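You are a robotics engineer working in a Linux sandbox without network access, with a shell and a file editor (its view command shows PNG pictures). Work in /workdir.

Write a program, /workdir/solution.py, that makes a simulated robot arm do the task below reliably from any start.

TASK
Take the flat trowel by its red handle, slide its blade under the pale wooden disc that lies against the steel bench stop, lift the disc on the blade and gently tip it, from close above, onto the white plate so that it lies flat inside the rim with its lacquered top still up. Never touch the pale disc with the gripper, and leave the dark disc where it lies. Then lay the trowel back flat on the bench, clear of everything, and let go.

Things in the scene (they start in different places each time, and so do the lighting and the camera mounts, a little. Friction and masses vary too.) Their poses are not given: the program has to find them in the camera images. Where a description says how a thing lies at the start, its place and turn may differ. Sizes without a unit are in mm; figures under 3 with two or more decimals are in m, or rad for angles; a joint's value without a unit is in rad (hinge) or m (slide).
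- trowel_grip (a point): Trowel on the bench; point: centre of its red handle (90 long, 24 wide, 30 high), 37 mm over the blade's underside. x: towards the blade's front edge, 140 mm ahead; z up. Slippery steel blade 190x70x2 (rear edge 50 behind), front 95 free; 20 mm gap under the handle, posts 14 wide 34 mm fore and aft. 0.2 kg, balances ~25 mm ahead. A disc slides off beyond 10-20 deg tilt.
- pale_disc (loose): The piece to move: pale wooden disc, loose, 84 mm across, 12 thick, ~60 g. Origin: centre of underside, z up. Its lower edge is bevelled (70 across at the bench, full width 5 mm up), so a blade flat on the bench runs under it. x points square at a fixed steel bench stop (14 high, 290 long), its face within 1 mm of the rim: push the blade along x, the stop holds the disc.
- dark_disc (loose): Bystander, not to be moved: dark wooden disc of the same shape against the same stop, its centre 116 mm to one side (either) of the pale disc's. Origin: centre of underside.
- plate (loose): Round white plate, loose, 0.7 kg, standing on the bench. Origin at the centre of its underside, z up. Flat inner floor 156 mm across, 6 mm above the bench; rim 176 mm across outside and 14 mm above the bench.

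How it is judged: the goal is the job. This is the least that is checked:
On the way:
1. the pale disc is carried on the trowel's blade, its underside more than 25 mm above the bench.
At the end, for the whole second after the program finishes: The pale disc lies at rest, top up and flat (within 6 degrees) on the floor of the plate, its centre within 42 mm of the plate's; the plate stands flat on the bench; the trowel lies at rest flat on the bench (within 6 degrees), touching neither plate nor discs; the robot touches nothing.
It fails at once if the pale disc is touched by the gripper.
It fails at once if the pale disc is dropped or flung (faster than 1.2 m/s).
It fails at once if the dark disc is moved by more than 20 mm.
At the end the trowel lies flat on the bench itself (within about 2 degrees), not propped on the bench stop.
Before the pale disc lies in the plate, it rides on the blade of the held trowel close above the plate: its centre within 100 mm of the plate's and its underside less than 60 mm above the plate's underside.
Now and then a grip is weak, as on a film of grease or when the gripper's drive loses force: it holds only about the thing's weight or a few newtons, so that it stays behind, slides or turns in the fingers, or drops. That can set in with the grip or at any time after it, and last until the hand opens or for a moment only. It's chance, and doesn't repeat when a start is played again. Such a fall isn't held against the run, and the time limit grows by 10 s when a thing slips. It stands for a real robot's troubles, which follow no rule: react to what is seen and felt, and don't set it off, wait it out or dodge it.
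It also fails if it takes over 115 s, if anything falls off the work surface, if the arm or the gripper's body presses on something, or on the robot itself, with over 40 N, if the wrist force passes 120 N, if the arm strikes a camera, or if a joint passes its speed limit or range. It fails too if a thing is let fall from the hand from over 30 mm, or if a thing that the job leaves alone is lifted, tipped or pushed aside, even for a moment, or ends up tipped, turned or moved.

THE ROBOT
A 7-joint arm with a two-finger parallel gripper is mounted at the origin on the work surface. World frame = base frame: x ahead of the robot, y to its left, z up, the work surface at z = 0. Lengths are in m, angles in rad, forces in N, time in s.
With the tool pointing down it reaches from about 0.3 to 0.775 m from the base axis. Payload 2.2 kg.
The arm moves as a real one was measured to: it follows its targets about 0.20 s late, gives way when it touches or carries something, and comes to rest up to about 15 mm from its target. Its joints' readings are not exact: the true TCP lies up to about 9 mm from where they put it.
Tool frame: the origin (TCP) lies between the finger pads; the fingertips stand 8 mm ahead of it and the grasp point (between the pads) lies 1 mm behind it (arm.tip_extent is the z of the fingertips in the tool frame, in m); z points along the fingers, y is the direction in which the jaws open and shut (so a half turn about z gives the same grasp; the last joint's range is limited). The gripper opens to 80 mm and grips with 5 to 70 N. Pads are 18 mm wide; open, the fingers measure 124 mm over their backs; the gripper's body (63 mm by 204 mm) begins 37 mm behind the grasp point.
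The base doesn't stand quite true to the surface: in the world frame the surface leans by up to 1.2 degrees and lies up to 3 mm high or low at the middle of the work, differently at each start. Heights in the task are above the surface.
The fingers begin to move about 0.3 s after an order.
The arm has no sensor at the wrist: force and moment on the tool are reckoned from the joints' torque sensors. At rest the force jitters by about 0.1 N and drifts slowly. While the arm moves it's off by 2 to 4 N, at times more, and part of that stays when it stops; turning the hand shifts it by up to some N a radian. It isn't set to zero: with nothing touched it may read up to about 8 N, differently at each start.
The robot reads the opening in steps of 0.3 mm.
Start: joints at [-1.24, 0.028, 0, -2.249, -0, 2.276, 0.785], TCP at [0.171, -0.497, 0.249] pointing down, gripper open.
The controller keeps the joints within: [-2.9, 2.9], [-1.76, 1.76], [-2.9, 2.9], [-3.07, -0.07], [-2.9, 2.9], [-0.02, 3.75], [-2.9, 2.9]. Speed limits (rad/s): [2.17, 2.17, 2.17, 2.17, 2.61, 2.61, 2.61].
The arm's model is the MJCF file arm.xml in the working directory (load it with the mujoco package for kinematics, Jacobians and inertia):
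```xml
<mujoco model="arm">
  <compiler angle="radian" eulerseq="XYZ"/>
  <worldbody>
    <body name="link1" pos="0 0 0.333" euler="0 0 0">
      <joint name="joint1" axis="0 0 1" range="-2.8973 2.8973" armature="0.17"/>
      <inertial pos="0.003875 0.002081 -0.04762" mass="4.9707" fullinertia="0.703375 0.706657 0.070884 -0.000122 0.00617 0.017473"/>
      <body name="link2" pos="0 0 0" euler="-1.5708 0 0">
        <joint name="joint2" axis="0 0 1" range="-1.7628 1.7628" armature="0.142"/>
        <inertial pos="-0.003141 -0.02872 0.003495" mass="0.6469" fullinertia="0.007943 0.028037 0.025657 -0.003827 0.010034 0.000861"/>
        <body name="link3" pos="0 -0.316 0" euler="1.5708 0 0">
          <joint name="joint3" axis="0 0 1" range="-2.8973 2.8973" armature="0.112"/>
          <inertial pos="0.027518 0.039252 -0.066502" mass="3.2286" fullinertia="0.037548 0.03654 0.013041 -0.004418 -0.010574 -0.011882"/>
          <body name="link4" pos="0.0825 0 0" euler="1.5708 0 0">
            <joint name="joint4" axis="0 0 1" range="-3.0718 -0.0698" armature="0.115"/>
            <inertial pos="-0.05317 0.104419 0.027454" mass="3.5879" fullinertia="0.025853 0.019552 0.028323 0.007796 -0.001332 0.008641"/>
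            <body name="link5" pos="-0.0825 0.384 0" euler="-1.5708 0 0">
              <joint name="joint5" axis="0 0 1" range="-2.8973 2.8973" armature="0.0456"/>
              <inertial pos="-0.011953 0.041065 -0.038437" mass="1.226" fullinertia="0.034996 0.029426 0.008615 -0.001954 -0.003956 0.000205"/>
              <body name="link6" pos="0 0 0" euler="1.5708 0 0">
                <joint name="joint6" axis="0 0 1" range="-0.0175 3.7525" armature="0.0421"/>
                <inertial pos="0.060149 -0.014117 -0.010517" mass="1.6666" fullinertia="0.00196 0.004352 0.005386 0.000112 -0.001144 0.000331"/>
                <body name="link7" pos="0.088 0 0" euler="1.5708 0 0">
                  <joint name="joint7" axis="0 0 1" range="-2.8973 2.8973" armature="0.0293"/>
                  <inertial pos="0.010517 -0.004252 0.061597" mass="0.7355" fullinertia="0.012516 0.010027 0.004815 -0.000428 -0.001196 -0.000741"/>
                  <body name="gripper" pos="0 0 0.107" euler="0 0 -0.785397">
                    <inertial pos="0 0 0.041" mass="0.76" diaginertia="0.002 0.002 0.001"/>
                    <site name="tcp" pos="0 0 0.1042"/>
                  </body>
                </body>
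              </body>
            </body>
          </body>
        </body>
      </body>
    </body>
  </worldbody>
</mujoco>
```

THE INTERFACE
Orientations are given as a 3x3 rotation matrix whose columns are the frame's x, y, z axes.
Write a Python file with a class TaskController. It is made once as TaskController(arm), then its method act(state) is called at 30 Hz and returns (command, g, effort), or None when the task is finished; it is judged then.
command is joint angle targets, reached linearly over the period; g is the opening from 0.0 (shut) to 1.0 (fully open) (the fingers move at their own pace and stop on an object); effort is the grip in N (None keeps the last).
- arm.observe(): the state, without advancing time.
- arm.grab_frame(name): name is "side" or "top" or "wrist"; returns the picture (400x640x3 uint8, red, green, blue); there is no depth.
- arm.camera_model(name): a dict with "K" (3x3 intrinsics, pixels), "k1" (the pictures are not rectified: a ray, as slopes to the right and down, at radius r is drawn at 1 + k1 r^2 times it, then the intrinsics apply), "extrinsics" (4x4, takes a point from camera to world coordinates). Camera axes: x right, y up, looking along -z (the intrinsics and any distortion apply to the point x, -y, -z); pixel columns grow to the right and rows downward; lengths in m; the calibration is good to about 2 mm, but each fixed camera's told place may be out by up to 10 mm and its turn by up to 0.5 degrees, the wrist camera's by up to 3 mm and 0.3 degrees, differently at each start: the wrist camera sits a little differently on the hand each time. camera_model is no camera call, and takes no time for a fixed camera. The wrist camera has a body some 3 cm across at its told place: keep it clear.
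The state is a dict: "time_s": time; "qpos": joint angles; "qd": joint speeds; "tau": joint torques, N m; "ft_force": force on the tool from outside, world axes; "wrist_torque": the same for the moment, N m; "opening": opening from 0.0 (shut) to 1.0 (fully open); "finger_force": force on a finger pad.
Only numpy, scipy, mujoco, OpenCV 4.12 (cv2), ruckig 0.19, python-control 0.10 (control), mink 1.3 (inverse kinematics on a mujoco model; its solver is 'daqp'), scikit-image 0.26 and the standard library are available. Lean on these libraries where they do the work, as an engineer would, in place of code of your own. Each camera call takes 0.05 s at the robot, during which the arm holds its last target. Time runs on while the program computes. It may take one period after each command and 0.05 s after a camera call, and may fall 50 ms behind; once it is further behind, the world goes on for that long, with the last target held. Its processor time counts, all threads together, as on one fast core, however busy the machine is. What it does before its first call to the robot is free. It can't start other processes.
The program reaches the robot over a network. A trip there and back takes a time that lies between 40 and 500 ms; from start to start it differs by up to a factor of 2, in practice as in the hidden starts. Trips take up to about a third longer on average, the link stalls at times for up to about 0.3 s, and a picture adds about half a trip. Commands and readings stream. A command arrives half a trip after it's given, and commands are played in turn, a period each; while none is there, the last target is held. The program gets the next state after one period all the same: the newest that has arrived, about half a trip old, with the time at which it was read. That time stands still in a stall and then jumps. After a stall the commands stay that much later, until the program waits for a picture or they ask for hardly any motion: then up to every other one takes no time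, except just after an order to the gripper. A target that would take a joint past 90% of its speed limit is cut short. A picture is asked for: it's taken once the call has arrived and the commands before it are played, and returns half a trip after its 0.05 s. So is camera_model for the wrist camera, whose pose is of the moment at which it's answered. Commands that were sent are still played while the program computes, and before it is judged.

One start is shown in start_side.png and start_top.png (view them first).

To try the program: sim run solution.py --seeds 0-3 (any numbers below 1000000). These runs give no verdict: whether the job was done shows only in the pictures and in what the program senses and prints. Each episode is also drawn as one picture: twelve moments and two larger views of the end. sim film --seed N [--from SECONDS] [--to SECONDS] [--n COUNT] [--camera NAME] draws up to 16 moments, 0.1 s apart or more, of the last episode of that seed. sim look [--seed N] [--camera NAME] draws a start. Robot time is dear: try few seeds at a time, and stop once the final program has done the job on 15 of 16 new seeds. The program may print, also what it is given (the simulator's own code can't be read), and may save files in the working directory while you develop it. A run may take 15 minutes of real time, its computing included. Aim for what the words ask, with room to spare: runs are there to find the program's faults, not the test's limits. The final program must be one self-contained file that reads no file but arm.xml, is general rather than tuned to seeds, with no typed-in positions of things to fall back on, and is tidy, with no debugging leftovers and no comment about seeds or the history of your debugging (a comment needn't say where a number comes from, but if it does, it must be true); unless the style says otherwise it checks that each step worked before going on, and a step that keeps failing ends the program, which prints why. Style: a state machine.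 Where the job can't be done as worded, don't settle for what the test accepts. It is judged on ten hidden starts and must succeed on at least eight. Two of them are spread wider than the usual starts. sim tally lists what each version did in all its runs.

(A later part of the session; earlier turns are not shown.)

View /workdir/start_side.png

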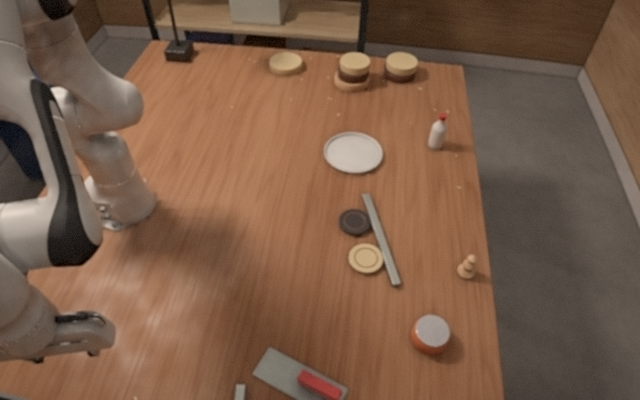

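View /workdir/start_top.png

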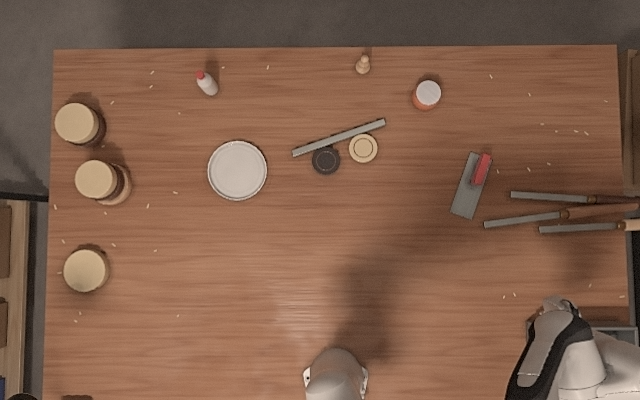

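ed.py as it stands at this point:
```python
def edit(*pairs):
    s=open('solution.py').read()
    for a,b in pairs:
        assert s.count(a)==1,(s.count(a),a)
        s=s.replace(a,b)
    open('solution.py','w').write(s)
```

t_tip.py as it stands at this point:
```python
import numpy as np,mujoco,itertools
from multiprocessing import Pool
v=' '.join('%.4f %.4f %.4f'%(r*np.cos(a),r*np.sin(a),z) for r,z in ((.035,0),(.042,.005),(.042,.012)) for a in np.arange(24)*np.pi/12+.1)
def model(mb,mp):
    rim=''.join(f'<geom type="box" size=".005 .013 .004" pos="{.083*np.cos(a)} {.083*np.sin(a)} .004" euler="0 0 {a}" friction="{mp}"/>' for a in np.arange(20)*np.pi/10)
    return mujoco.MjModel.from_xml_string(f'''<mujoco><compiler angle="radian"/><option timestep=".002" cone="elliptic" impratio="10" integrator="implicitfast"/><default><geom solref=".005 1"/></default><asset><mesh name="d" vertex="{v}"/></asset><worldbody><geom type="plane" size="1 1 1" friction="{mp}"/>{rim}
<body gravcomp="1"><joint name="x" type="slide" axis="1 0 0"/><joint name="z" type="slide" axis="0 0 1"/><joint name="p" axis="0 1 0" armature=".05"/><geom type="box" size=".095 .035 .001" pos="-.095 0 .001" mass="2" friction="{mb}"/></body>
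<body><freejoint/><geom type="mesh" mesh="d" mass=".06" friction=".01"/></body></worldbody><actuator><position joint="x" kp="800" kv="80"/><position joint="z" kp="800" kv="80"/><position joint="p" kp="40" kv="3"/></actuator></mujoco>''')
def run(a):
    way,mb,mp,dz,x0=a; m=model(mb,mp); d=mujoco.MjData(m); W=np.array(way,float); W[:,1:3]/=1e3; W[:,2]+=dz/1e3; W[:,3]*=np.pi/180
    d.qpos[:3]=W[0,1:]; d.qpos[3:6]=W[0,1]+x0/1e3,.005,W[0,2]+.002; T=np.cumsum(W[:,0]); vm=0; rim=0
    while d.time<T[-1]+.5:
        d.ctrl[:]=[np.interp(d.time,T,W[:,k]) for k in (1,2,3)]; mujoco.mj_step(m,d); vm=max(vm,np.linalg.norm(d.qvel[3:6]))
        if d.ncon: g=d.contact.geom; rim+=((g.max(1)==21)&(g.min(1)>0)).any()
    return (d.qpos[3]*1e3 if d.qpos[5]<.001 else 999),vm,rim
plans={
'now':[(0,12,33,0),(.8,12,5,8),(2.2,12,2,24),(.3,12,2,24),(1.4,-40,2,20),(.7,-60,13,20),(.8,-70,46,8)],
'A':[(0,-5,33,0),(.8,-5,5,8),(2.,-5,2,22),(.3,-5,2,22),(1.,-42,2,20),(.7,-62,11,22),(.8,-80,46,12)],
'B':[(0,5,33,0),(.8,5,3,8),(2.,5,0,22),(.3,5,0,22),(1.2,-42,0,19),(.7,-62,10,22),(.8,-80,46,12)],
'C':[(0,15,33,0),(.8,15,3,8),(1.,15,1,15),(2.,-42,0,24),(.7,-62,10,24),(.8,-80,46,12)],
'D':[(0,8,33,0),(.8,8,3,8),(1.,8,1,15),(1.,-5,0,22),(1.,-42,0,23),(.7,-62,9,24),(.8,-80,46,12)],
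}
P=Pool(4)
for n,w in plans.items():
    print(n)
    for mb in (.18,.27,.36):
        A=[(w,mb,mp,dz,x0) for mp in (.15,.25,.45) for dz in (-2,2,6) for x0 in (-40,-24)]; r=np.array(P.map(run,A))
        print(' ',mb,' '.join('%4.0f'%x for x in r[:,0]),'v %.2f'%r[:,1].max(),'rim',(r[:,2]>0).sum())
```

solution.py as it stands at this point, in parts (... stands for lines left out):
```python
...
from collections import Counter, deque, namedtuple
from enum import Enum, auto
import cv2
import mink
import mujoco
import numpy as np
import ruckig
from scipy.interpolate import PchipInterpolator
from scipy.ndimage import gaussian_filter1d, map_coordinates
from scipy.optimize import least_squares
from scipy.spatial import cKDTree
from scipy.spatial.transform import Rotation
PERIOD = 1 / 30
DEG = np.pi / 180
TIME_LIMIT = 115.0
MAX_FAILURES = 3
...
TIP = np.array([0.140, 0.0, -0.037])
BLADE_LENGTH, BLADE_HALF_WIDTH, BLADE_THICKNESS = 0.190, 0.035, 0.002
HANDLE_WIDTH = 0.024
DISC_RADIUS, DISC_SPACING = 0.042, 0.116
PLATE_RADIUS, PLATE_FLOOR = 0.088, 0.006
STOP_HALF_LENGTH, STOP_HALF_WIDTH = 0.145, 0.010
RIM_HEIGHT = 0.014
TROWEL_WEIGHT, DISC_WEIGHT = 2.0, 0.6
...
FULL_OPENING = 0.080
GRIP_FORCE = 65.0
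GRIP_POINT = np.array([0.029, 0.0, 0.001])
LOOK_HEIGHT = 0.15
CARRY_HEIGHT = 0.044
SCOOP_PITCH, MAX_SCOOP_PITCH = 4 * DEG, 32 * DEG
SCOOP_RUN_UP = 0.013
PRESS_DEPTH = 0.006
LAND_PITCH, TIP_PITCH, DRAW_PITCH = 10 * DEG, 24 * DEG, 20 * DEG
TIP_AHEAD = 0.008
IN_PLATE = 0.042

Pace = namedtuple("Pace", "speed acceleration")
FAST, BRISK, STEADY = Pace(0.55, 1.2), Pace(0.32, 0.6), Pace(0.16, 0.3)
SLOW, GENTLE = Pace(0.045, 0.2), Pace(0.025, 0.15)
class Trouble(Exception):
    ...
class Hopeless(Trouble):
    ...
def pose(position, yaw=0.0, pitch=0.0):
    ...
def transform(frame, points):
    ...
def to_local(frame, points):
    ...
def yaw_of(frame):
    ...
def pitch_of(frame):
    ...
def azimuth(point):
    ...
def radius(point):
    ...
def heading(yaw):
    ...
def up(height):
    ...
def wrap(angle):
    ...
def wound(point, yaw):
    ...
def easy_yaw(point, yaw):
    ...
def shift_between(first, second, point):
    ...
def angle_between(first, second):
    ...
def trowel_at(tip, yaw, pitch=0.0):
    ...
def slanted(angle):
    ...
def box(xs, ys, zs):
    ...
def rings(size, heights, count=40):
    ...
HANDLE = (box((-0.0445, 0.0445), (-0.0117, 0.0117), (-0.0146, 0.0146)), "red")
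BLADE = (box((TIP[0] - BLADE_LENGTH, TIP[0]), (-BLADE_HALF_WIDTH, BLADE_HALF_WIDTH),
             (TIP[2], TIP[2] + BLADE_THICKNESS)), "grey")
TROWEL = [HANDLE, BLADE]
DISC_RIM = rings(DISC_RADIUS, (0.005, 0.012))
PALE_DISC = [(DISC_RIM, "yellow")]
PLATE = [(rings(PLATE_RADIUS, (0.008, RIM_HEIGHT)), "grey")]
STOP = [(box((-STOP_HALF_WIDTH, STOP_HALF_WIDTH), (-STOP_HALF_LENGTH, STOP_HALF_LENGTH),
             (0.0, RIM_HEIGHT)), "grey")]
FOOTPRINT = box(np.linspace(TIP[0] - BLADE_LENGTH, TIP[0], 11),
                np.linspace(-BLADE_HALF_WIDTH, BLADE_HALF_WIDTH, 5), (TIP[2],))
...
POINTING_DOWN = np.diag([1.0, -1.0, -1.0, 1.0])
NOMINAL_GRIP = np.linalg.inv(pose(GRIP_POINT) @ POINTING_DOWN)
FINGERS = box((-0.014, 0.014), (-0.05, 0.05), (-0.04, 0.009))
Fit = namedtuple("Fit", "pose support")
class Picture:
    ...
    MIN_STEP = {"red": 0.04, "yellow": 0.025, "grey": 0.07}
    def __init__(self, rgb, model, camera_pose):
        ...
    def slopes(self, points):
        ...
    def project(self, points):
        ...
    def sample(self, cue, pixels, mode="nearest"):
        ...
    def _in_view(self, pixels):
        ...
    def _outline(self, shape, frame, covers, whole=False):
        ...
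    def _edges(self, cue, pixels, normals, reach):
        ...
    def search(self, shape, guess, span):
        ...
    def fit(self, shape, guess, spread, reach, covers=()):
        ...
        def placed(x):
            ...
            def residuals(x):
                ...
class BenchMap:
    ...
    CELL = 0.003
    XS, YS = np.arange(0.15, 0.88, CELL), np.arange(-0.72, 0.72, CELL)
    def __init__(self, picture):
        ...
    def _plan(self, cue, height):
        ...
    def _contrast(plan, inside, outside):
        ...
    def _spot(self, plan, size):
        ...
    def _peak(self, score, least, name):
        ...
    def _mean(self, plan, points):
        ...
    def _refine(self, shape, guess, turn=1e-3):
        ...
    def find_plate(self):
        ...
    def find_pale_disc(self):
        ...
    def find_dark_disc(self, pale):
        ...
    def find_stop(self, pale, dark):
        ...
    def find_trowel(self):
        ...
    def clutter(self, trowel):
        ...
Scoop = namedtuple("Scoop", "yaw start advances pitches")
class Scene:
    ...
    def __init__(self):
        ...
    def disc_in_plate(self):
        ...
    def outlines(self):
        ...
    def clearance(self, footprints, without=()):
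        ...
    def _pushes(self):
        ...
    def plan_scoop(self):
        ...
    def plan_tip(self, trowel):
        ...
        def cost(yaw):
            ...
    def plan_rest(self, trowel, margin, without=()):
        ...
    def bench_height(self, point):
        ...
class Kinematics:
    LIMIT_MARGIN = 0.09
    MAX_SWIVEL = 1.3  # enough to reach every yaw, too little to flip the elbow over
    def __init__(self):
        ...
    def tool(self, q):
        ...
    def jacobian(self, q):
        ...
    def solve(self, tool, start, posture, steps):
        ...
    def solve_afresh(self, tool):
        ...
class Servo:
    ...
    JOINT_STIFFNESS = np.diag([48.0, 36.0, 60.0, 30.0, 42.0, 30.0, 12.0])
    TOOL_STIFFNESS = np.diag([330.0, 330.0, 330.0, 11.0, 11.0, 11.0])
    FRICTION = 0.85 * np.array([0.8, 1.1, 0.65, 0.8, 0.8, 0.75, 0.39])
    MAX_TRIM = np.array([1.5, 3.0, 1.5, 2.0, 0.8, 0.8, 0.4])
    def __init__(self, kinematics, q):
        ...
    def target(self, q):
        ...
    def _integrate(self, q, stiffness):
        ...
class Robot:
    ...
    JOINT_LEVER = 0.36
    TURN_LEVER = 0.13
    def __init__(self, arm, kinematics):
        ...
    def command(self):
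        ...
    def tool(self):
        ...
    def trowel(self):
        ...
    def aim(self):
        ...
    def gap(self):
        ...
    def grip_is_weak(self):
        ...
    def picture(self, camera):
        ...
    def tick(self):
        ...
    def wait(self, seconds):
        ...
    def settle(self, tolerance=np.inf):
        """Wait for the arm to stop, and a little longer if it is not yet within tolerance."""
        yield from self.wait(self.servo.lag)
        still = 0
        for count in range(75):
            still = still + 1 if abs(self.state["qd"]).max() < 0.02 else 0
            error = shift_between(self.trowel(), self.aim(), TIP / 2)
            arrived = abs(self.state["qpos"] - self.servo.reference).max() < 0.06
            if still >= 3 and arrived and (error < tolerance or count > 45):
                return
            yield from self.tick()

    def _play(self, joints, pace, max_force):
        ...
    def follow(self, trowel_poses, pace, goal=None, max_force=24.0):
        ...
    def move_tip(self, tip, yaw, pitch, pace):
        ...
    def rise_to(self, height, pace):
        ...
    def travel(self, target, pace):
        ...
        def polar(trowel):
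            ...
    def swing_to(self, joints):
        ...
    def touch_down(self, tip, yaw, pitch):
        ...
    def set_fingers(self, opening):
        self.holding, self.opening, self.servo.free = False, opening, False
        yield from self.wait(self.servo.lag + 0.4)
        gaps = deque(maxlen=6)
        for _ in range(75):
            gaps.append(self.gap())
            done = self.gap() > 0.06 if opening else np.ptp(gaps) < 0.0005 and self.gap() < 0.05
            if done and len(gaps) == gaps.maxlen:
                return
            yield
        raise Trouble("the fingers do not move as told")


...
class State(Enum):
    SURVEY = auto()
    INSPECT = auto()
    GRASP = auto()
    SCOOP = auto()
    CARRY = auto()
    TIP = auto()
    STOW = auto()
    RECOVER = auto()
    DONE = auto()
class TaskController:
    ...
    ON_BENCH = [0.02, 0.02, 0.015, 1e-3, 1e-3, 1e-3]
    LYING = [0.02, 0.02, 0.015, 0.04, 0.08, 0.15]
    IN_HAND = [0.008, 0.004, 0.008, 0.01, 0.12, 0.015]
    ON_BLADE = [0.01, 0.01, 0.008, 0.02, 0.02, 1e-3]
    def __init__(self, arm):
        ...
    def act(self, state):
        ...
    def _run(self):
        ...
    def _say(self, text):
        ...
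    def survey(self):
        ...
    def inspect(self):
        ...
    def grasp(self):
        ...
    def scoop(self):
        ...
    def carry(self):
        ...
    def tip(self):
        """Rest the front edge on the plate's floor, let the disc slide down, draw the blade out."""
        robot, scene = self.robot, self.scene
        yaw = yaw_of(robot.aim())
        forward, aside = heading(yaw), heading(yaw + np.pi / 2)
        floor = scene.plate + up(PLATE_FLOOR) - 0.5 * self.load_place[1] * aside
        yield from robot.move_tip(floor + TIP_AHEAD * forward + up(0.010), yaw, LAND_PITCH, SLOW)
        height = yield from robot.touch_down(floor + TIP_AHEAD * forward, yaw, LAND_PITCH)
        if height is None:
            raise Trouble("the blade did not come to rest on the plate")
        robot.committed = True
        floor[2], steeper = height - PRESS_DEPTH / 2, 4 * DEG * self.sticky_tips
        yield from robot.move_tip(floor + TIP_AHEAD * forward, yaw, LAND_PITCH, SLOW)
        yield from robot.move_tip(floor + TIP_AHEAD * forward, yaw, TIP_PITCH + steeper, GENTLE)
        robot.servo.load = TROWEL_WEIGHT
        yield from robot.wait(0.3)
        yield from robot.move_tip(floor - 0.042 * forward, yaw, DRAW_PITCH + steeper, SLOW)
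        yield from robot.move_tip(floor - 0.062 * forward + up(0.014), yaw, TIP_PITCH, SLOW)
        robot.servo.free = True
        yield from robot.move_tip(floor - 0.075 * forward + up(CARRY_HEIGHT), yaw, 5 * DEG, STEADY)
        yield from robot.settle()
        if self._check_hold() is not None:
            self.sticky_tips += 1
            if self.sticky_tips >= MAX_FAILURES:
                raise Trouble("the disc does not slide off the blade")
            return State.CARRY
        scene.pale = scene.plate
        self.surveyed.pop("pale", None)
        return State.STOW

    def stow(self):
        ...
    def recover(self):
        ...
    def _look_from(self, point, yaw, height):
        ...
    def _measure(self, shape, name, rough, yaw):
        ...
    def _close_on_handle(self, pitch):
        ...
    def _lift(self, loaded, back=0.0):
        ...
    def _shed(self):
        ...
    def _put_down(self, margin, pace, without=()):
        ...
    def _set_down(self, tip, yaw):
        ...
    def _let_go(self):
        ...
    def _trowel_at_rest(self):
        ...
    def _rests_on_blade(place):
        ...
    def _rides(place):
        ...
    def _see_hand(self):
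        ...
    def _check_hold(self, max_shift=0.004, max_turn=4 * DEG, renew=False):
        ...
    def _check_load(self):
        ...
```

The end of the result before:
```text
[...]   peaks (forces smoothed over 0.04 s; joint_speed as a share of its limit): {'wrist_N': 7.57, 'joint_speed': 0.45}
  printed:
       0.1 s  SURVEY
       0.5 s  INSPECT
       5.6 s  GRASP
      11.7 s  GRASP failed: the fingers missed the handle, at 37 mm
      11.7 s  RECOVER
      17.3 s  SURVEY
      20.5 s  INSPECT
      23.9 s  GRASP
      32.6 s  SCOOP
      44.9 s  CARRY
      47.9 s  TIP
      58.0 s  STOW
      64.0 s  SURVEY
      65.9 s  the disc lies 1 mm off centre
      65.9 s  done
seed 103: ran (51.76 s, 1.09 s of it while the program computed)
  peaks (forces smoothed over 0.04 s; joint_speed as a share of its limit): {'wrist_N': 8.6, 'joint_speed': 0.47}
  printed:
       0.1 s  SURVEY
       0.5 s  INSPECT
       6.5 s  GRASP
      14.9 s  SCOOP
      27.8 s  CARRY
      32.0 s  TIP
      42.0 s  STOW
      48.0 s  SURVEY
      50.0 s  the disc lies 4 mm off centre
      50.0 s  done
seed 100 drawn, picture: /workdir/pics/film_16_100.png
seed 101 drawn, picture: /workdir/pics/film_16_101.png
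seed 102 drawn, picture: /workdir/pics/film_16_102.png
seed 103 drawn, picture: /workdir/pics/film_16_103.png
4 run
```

```bash
cd /workdir; sim film --seed 100 --from 36 --to 45.5 --n 16 --camera wrist; sim film --seed 102 --from 10.5 --to 13 --n 8 --camera wrist
```

View /workdir/pics/film_16_100.png

```text
picture: /workdir/pics/part_7_100.png
picture: /workdir/pics/part_8_102.png
```

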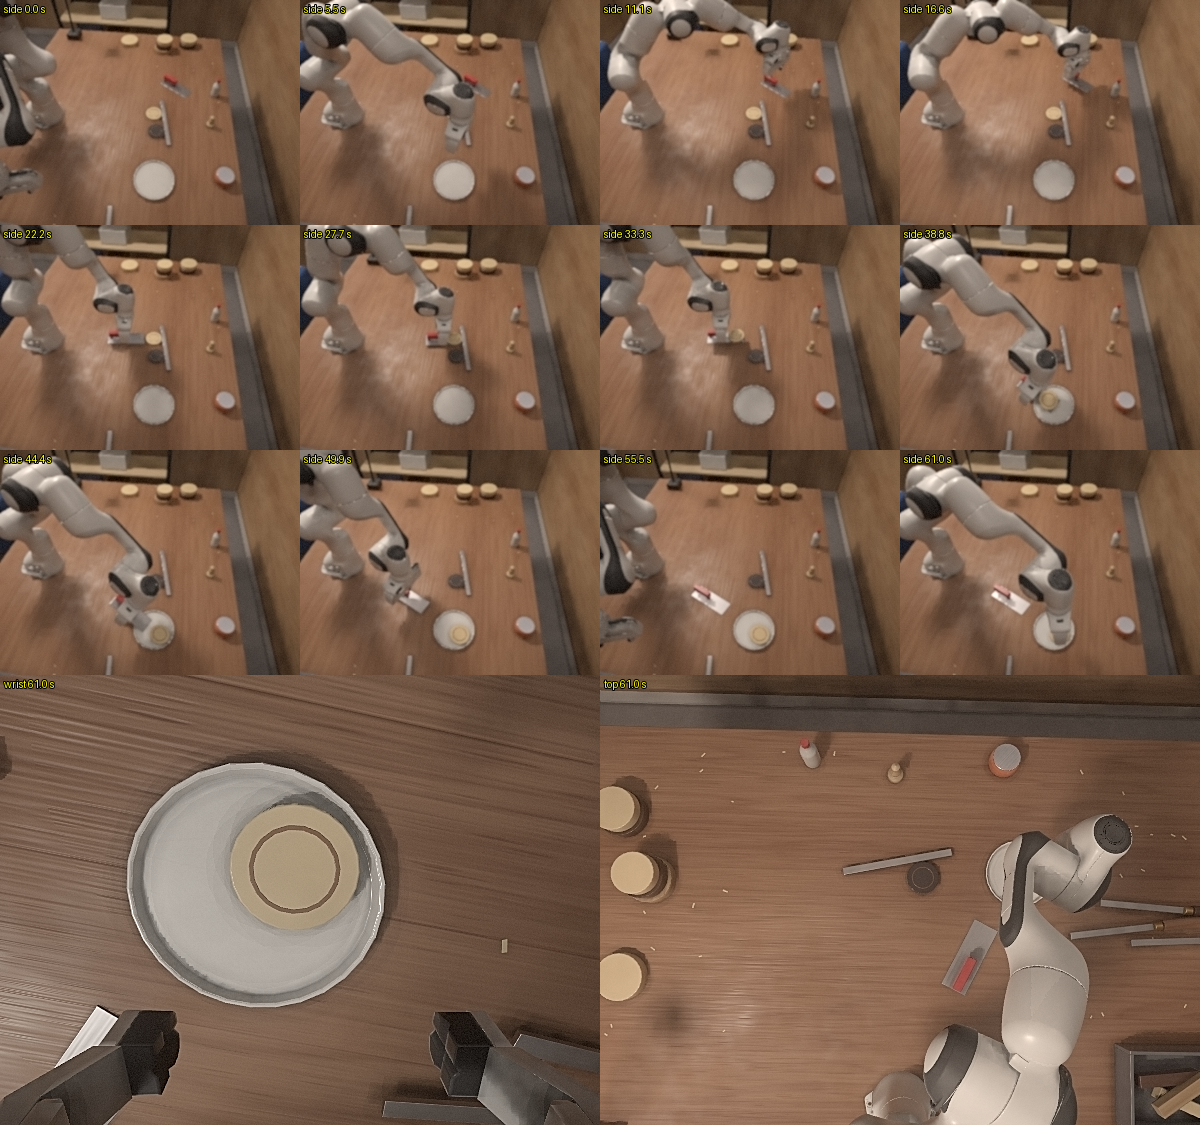

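View /workdir/pics/part_7_100.png

View /workdir/pics/part_8_102.png

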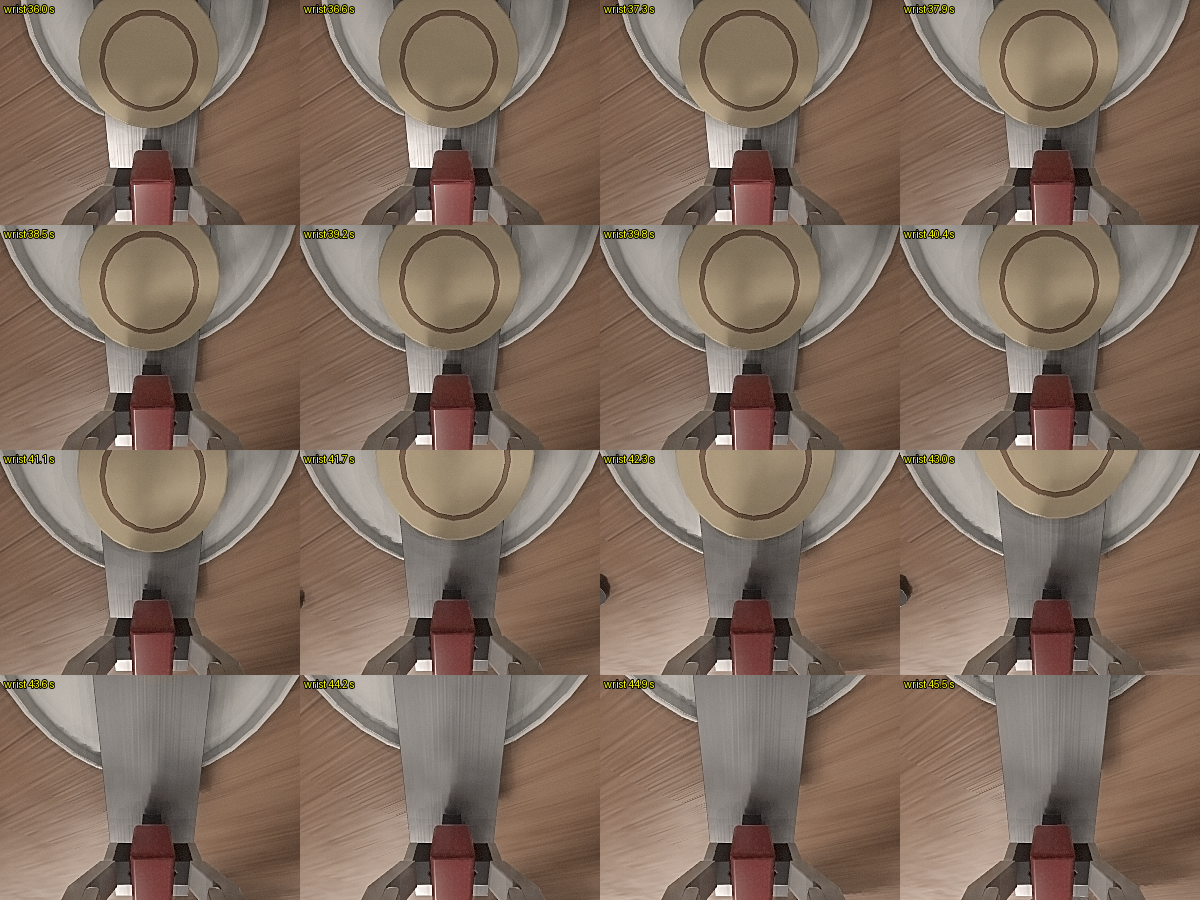

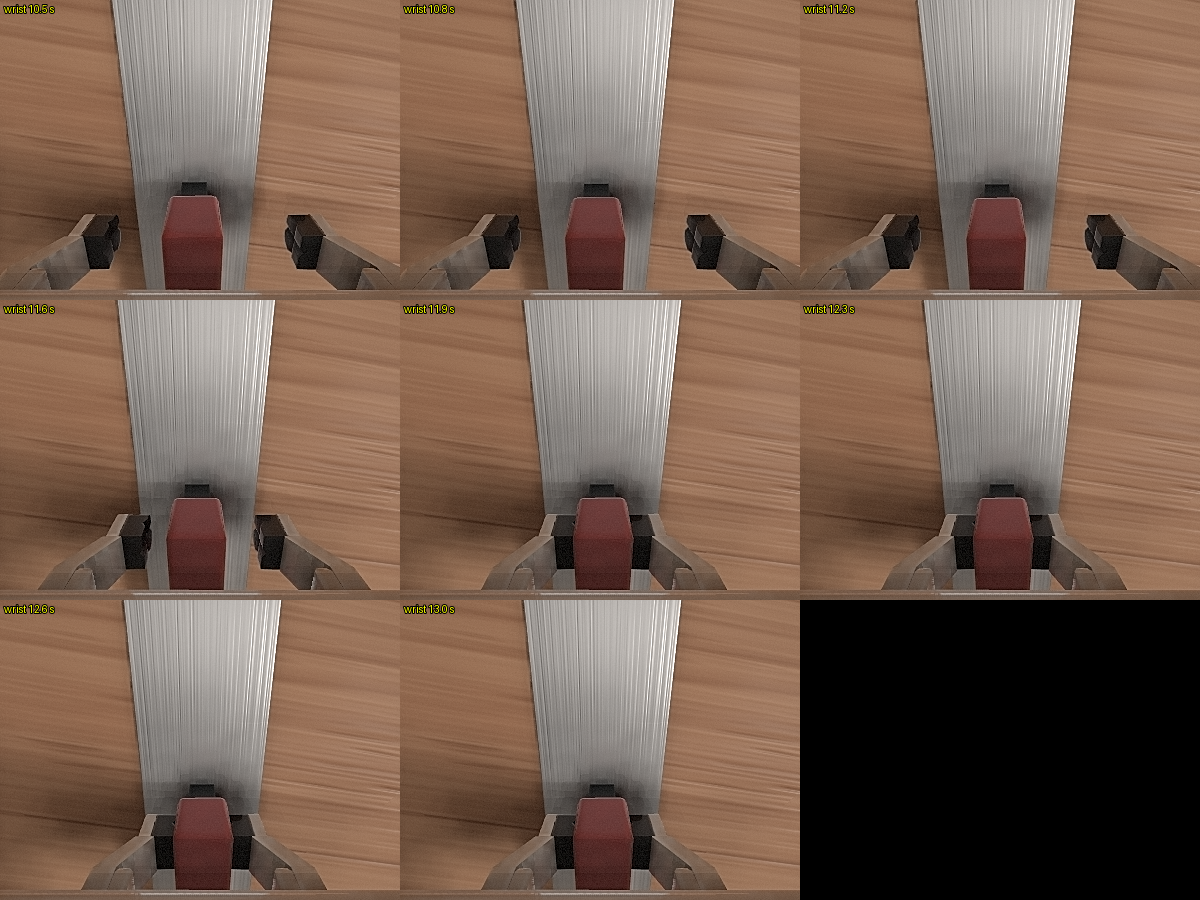

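```bash
cd /workdir; python - <<'E'
s=open('t_tip.py').read()
a=s.index("plans={"); b=s.index("P=Pool")
s=s[:a]+'''plans={
'24':[(0,8,33,0),(.8,8,3,10),(2.,8,-1,24),(.3,8,-1,24),(1.3,-42,-1,20),(.7,-62,11,24),(.8,-75,41,5)],
'16':[(0,8,33,0),(.8,8,3,10),(1.,8,-1,16),(1.3,8,-1,16),(1.3,-42,-1,20),(.7,-62,11,24),(.8,-75,41,5)],
}
'''+s[b:].replace("(.18,.27,.36)","(.18,.22,.27,.36)").replace("(-2,2,6)","(-1,2,4)")
open('t_tip.py','w').write(s)
from ed import edit
edit(('''        yield from robot.move_tip(floor + TIP_AHEAD * forward, yaw, TIP_PITCH + steeper, GENTLE)
        robot.servo.load = TROWEL_WEIGHT
        yield from robot.wait(0.3)
''','''        # More tilt than the disc needs would send it across the plate, so try a little first.
        yield from robot.move_tip(floor + TIP_AHEAD * forward, yaw, TRIAL_PITCH + steeper, GENTLE)
        yield from robot.settle()
        _, place = self._see_hand()
        if place is not None and place[0] < self.load_place[0] + 0.008:
            yield from robot.move_tip(floor + TIP_AHEAD * forward, yaw, TIP_PITCH + steeper, GENTLE)
            yield from robot.wait(0.3)
        robot.servo.load = TROWEL_WEIGHT
'''),
('LAND_PITCH, TIP_PITCH, DRAW_PITCH = 10 * DEG, 24 * DEG, 20 * DEG','LAND_PITCH, TRIAL_PITCH, TIP_PITCH, DRAW_PITCH = np.array([10, 17, 24, 20]) * DEG'),
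('''        gaps = deque(maxlen=6)
        for _ in range(75):
            gaps.append(self.gap())
            done = self.gap() > 0.06 if opening else np.ptp(gaps) < 0.0005 and self.gap() < 0.05
            if done and len(gaps) == gaps.maxlen:
                return
''','''        last_gap, since = self.gap(), self.state["time_s"]
        for _ in range(90):
            if abs(self.gap() - last_gap) > 0.0005:
                last_gap, since = self.gap(), self.state["time_s"]
            stopped = self.state["time_s"] - since > 0.15 and self.gap() < 0.05
            if self.gap() > 0.07 if opening else stopped:
                return
'''),
('''        still = 0
        for count in range(75):
            still = still + 1 if abs(self.state["qd"]).max() < 0.02 else 0
''','''        since = self.state["time_s"]
        for count in range(75):
            if abs(self.state["qd"]).max() > 0.02:
                since = self.state["time_s"]
            still = self.state["time_s"] - since > 0.06
'''),
('if still >= 3 and arrived','if still and arrived'),
)
E
python t_tip.py;  sim run solution.py --seeds 100
```

```text
24
  0.18   36   36   36   36   36   36   -7   -7   10    6   24   18  -12  -11    0    0   10    9 v 0.21 rim 0
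  0.22   30   21   36   35   36   36   -8   -8    2   -1   15   10  -16  -14   -6   -6    2    2 v 0.18 rim 0
  0.27   -7   -6    5   -2   22    6   -9   -8   -3   -4    7    1  -17  -14  -10  -10   -3   -5 v 0.17 rim 0
  0.36   -7   -8   -4   -5    2   -3  -12   -9   -9   -8   -4   -6  -18  -13  -16  -13  -11  -11 v 0.21 rim 0
16
  0.18   -3   -5   13    6   34   20   -7   -7    2    1   15   11  -13  -12   -4   -3    4    5 v 0.18 rim 0
  0.22   -6   -6   -0   -0   15    6   -8   -8   -3   -4    3    1  -16  -14  -12  -10   -6   -4 v 0.17 rim 0
  0.27   -7   -6   -6   -4    2   -1  -11   -9   -9   -8   -2   -3  -17  -14  -16  -14   -9   -9 v 0.21 rim 0
  0.36  -27   -8  -25   -6  -23  -27  -32  -10  -33   -9  -32  -33  999  -14  999  -14  999  999 v 0.51 rim 0
seed 100: ran (57.54 s, 1.04 s of it while the program computed)
  peaks (forces smoothed over 0.04 s; joint_speed as a share of its limit): {'wrist_N': 7.98, 'joint_speed': 0.56}
  printed:
       0.2 s  SURVEY
       0.9 s  INSPECT
       7.2 s  GRASP
      17.1 s  SCOOP
      32.1 s  CARRY
      36.3 s  TIP
      47.1 s  STOW
      53.5 s  SURVEY
      55.7 s  the disc lies 8 mm off centre
      55.7 s  done
seed 100 drawn, picture: /workdir/pics/film_17_100.png
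1 run
```

```bash
cd /workdir; awk 'length>100{print FILENAME": "FNR}' solution.py; python -m pyflakes solution.py; md5sum solution.py; for b in 200-203 204-207; do sim run solution.py --seeds $b | tee -a final.log | grep -vE ' s  [A-Z]+$|printed'; done
```

```text
b05df2518573aabfecc60a792f955c75  solution.py
seed 200: ran (57.12 s, 1.1 s of it while the program computed)
  peaks (forces smoothed over 0.04 s; joint_speed as a share of its limit): {'wrist_N': 8.21, 'joint_speed': 0.59}
      55.3 s  the disc lies 9 mm off centre
      55.3 s  done
seed 201: ran (54.93 s, 1.05 s of it while the program computed)
  peaks (forces smoothed over 0.04 s; joint_speed as a share of its limit): {'wrist_N': 7.97, 'joint_speed': 0.58}
      13.6 s  the grip feels weak, taking it anew
      53.2 s  the disc lies 6 mm off centre
      53.2 s  done
seed 202: ran (50.6 s, 1.12 s of it while the program computed)
  peaks (forces smoothed over 0.04 s; joint_speed as a share of its limit): {'wrist_N': 7.59, 'joint_speed': 0.6}
      48.9 s  the disc lies 7 mm off centre
      48.9 s  done
seed 203: ran (81.23 s, 1.38 s of it while the program computed)
  peaks (forces smoothed over 0.04 s; joint_speed as a share of its limit): {'wrist_N': 8.02, 'joint_speed': 0.59}
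      15.7 s  GRASP failed: the grip has lost its force
      79.4 s  the disc lies 6 mm off centre
      79.4 s  done
seed 200 drawn, picture: /workdir/pics/film_21_200.png
seed 201 drawn, picture: /workdir/pics/film_21_201.png
seed 202 drawn, picture: /workdir/pics/film_21_202.png
seed 203 drawn, picture: /workdir/pics/film_21_203.png
4 run
seed 204: ran (51.46 s, 1.08 s of it while the program computed)
  peaks (forces smoothed over 0.04 s; joint_speed as a share of its limit): {'wrist_N': 6.53, 'joint_speed': 0.58}
      49.7 s  the disc lies 9 mm off centre
      49.7 s  done
seed 205: ran (55.76 s, 1.21 s of it while the program computed)
  peaks (forces smoothed over 0.04 s; joint_speed as a share of its limit): {'wrist_N': 8.74, 'joint_speed': 0.58}
      54.0 s  the disc lies 9 mm off centre
      54.0 s  done
seed 206: ran (56.74 s, 1.12 s of it while the program computed)
  peaks (forces smoothed over 0.04 s; joint_speed as a share of its limit): {'wrist_N': 7.83, 'joint_speed': 0.54}
      55.0 s  the disc lies 4 mm off centre
      55.0 s  done
seed 207: ran (58.25 s, 1.12 s of it while the program computed)
  peaks (forces smoothed over 0.04 s; joint_speed as a share of its limit): {'wrist_N': 10.45, 'joint_speed': 0.59}
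      56.5 s  the disc lies 4 mm off centre
      56.5 s  done
seed 204 drawn, picture: /workdir/pics/film_25_204.png
seed 205 drawn, picture: /workdir/pics/film_25_205.png
seed 206 drawn, picture: /workdir/pics/film_25_206.png
seed 207 drawn, picture: /workdir/pics/film_25_207.png
4 run
```

```bash
cd /workdir; for b in 208-211 212-215; do sim run solution.py --seeds $b | tee -a final.log | grep -vE ' s  [A-Z]+$|printed|drawn'; done
python - <<'E'
import cv2,glob,numpy as np
im=[cv2.putText(cv2.imread(glob.glob(f'pics/film_*_{s}.png')[0])[715:1075,660:1140].copy(),str(s),(5,350),0,.7,(255,255,255),2) for s in range(200,216)]
cv2.imwrite('m.png',np.vstack([np.hstack(im[i:i+4]) for i in range(0,16,4)]))
E
```

View /workdir/m.png

```text
seed 208: ran (55.26 s, 0.97 s of it while the program computed)
  peaks (forces smoothed over 0.04 s; joint_speed as a share of its limit): {'wrist_N': 7.02, 'joint_speed': 0.5}
      53.4 s  the disc lies 3 mm off centre
      53.4 s  done
seed 209: ran (53.48 s, 1.05 s of it while the program computed)
  peaks (forces smoothed over 0.04 s; joint_speed as a share of its limit): {'wrist_N': 8.94, 'joint_speed': 0.59}
      51.7 s  the disc lies 5 mm off centre
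      51.7 s  done
seed 210: ran (55.17 s, 0.96 s of it while the program computed)
  peaks (forces smoothed over 0.04 s; joint_speed as a share of its limit): {'wrist_N': 7.83, 'joint_speed': 0.42}
      53.4 s  the disc lies 8 mm off centre
      53.4 s  done
seed 211: ran (52.5 s, 0.98 s of it while the program computed)
  peaks (forces smoothed over 0.04 s; joint_speed as a share of its limit): {'wrist_N': 9.78, 'joint_speed': 0.55}
      50.7 s  the disc lies 6 mm off centre
      50.7 s  done
4 run
seed 212: ran (54.05 s, 1.01 s of it while the program computed)
  peaks (forces smoothed over 0.04 s; joint_speed as a share of its limit): {'wrist_N': 5.14, 'joint_speed': 0.59}
      13.1 s  the grip feels weak, taking it anew
      52.3 s  the disc lies 7 mm off centre
      52.3 s  done
seed 213: ran (54.25 s, 1.15 s of it while the program computed)
  peaks (forces smoothed over 0.04 s; joint_speed as a share of its limit): {'wrist_N': 7.89, 'joint_speed': 0.58}
      52.4 s  the disc lies 7 mm off centre
      52.4 s  done
seed 214: ran (53.6 s, 1.08 s of it while the program computed)
  peaks (forces smoothed over 0.04 s; joint_speed as a share of its limit): {'wrist_N': 5.87, 'joint_speed': 0.59}
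      51.9 s  the disc lies 6 mm off centre
      51.9 s  done
seed 215: ran (54.68 s, 0.97 s of it while the program computed)
  peaks (forces smoothed over 0.04 s; joint_speed as a share of its limit): {'wrist_N': 7.84, 'joint_speed': 0.59}
      52.9 s  the disc lies 8 mm off centre
      52.9 s  done
4 run
```

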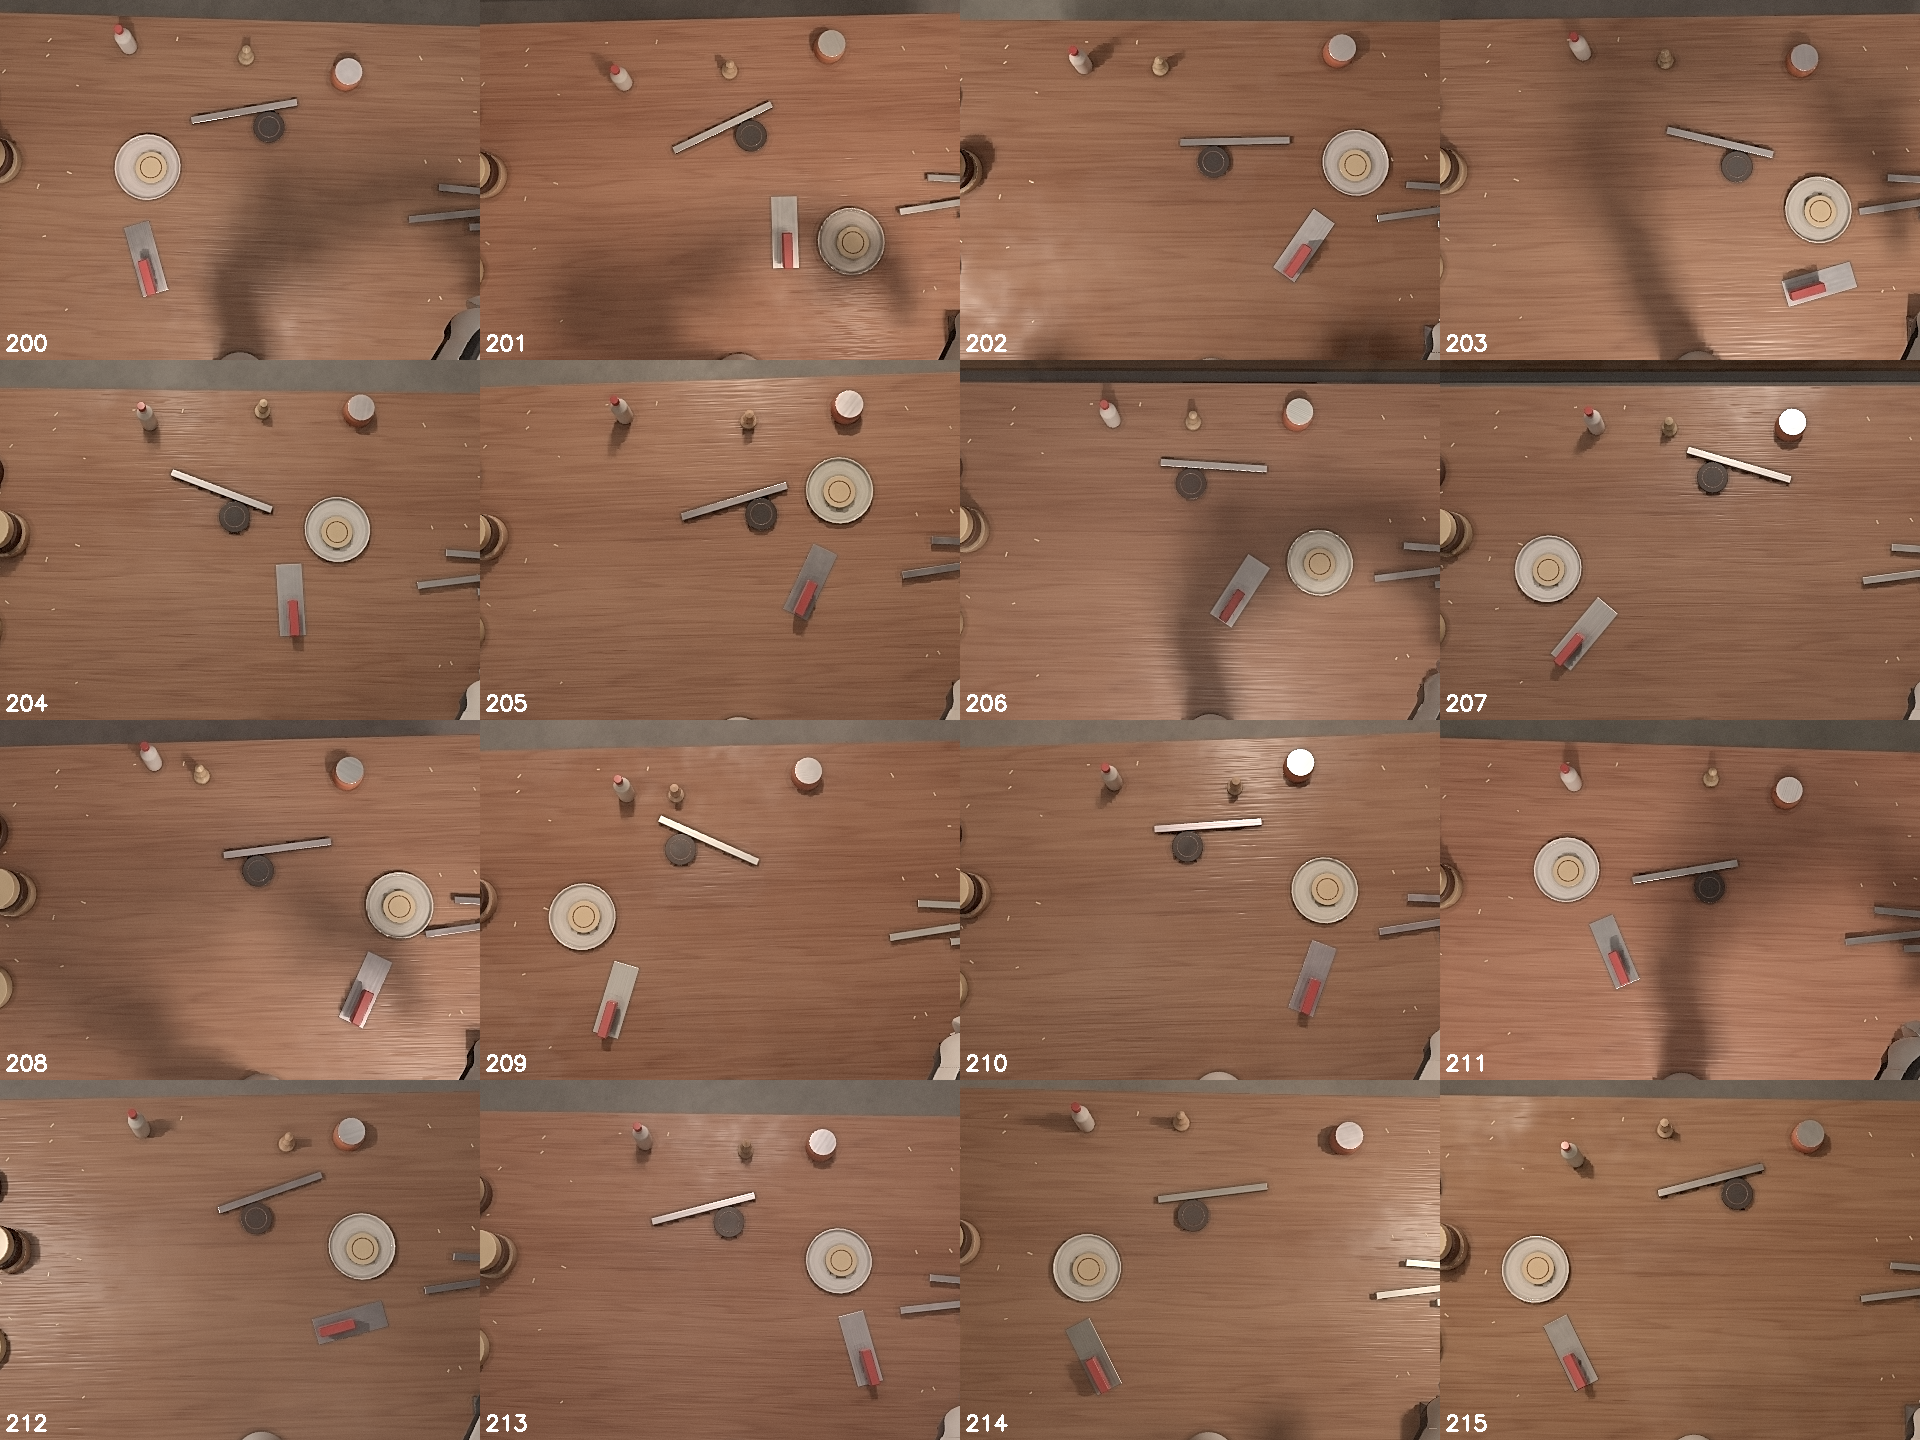

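```bash
cd /workdir; sim film --seed 203 --from 14 --to 22 --n 12 --camera wrist; sim tally; python - <<'E'
import glob,pickle,numpy as np,solution as S
for f in sorted(glob.glob('d/run_*')):
    P=[p for p in pickle.load(open(f,'rb'))['pics'] if p['pose'][2,3]>1]
    B=[S.BenchMap(S.Picture(p['rgb'],p['model'],p['pose'])) for p in (P[0],P[-1])]; pa=B[0].find_pale_disc()
    try: d=S.radius(B[0].find_dark_disc(pa)-B[1].find_dark_disc(pa))*1e3
    except S.Trouble: d=np.nan
    print(f,'plate %.1f dark %.1f'%(S.radius(B[0].find_plate()-B[1].find_plate())*1e3,d))
E
md5sum solution.py; grep -nE "seed|open\(|pickle|debug" solution.py; head -12 solution.py
```

View /workdir/pics/part_9_203.png

```text
picture: /workdir/pics/part_9_203.png
version 1, probe.py: 1 runs, on seeds 1; peak wrist force 2 N, highest fall 0 mm, largest shift of a thing to be left alone 0 mm
version 2, dev.py: 1 runs, on seeds 1; peak wrist force 12 N, highest fall 0 mm, largest shift of a thing to be left alone 0 mm
version 3, dev.py: 1 runs, on seeds 3; peak wrist force 6 N, highest fall 1 mm, largest shift of a thing to be left alone 0 mm
version 4, dev.py: 3 runs, on seeds 11-12,18; peak wrist force 10 N, highest fall 1 mm, largest shift of a thing to be left alone 0 mm
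version 5, dev.py: 1 runs, on seeds 2; peak wrist force 10 N, highest fall 0 mm, largest shift of a thing to be left alone 0 mm
version 6, dev.py: 1 runs, on seeds 5; peak wrist force 7 N, highest fall 10 mm, largest shift of a thing to be left alone 0 mm
version 7, dev.py: 1 runs, on seeds 13; peak wrist force 9 N, highest fall 1 mm, largest shift of a thing to be left alone 0 mm
version 8, dev.py: 1 runs, on seeds 4; peak wrist force 8 N, highest fall 8 mm, largest shift of a thing to be left alone 0 mm
version 9, dev.py: 1 runs, on seeds 17; peak wrist force 9 N, highest fall 3 mm, largest shift of a thing to be left alone 0 mm
version 10, dev.py: 1 runs, on seeds 7; peak wrist force 8 N, highest fall 0 mm, largest shift of a thing to be left alone 0 mm
version 11, solution.py: 4 runs, on seeds 100-103; peak wrist force 9 N, highest fall 0 mm, largest shift of a thing to be left alone 0 mm
version 12, solution.py as it stands: 17 runs, on seeds 100,200-215; peak wrist force 10 N, highest fall 2 mm, largest shift of a thing to be left alone 0 mm
d/run_9225217444.pkl plate 0.1 dark 0.0
d/run_9225640131.pkl plate 0.2 dark 0.0
d/run_9225996995.pkl plate 0.4 dark 3.0
d/run_9226027864.pkl plate 0.4 dark 0.0
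d/run_9226062352.pkl plate 0.2 dark 0.0
d/run_9226207629.pkl plate 0.1 dark 0.0
d/run_9226248626.pkl plate 0.0 dark 0.0
d/run_9226336916.pkl plate 0.0 dark nan
d/run_9226394085.pkl plate 0.1 dark 0.0
d/run_9226522191.pkl plate 0.6 dark 0.0
d/run_9226578595.pkl plate 0.0 dark 0.0
b05df2518573aabfecc60a792f955c75  solution.py
538:        seed = np.array([side, 0.4, 0.0, -2.2, 0.0, 2.6, last])
539:        return self.solve(tool, seed, seed, 60)
"""Serve the pale disc onto the plate with the trowel, then lay the trowel down.

A state machine. Every state is a generator that yields once per control period, checks its
own result and returns the next state:

    SURVEY -> INSPECT -> GRASP -> SCOOP -> CARRY -> TIP -> STOW -> SURVEY -> DONE

A failed check leads to RECOVER, which puts the trowel down and lets go; SURVEY then finds
how things lie and the job goes on from there. A state that keeps failing ends the program.

Lengths are in m, angles in rad. Poses are 4x4 matrices. Pitch is positive nose down.
"""
```

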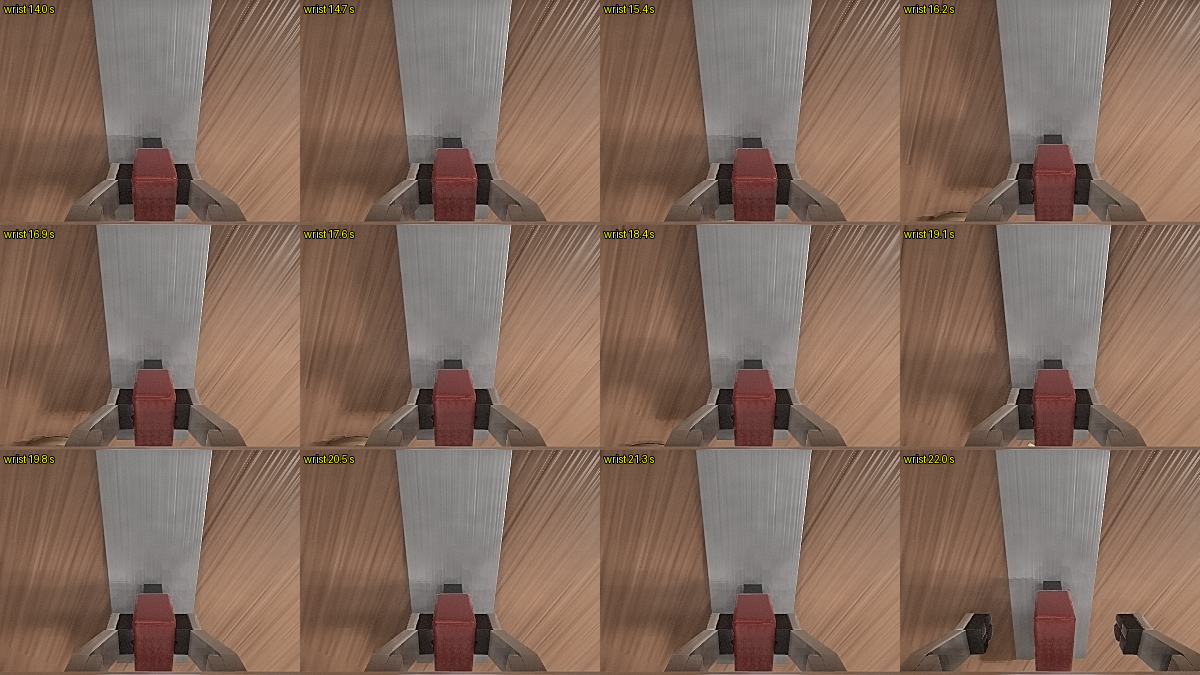

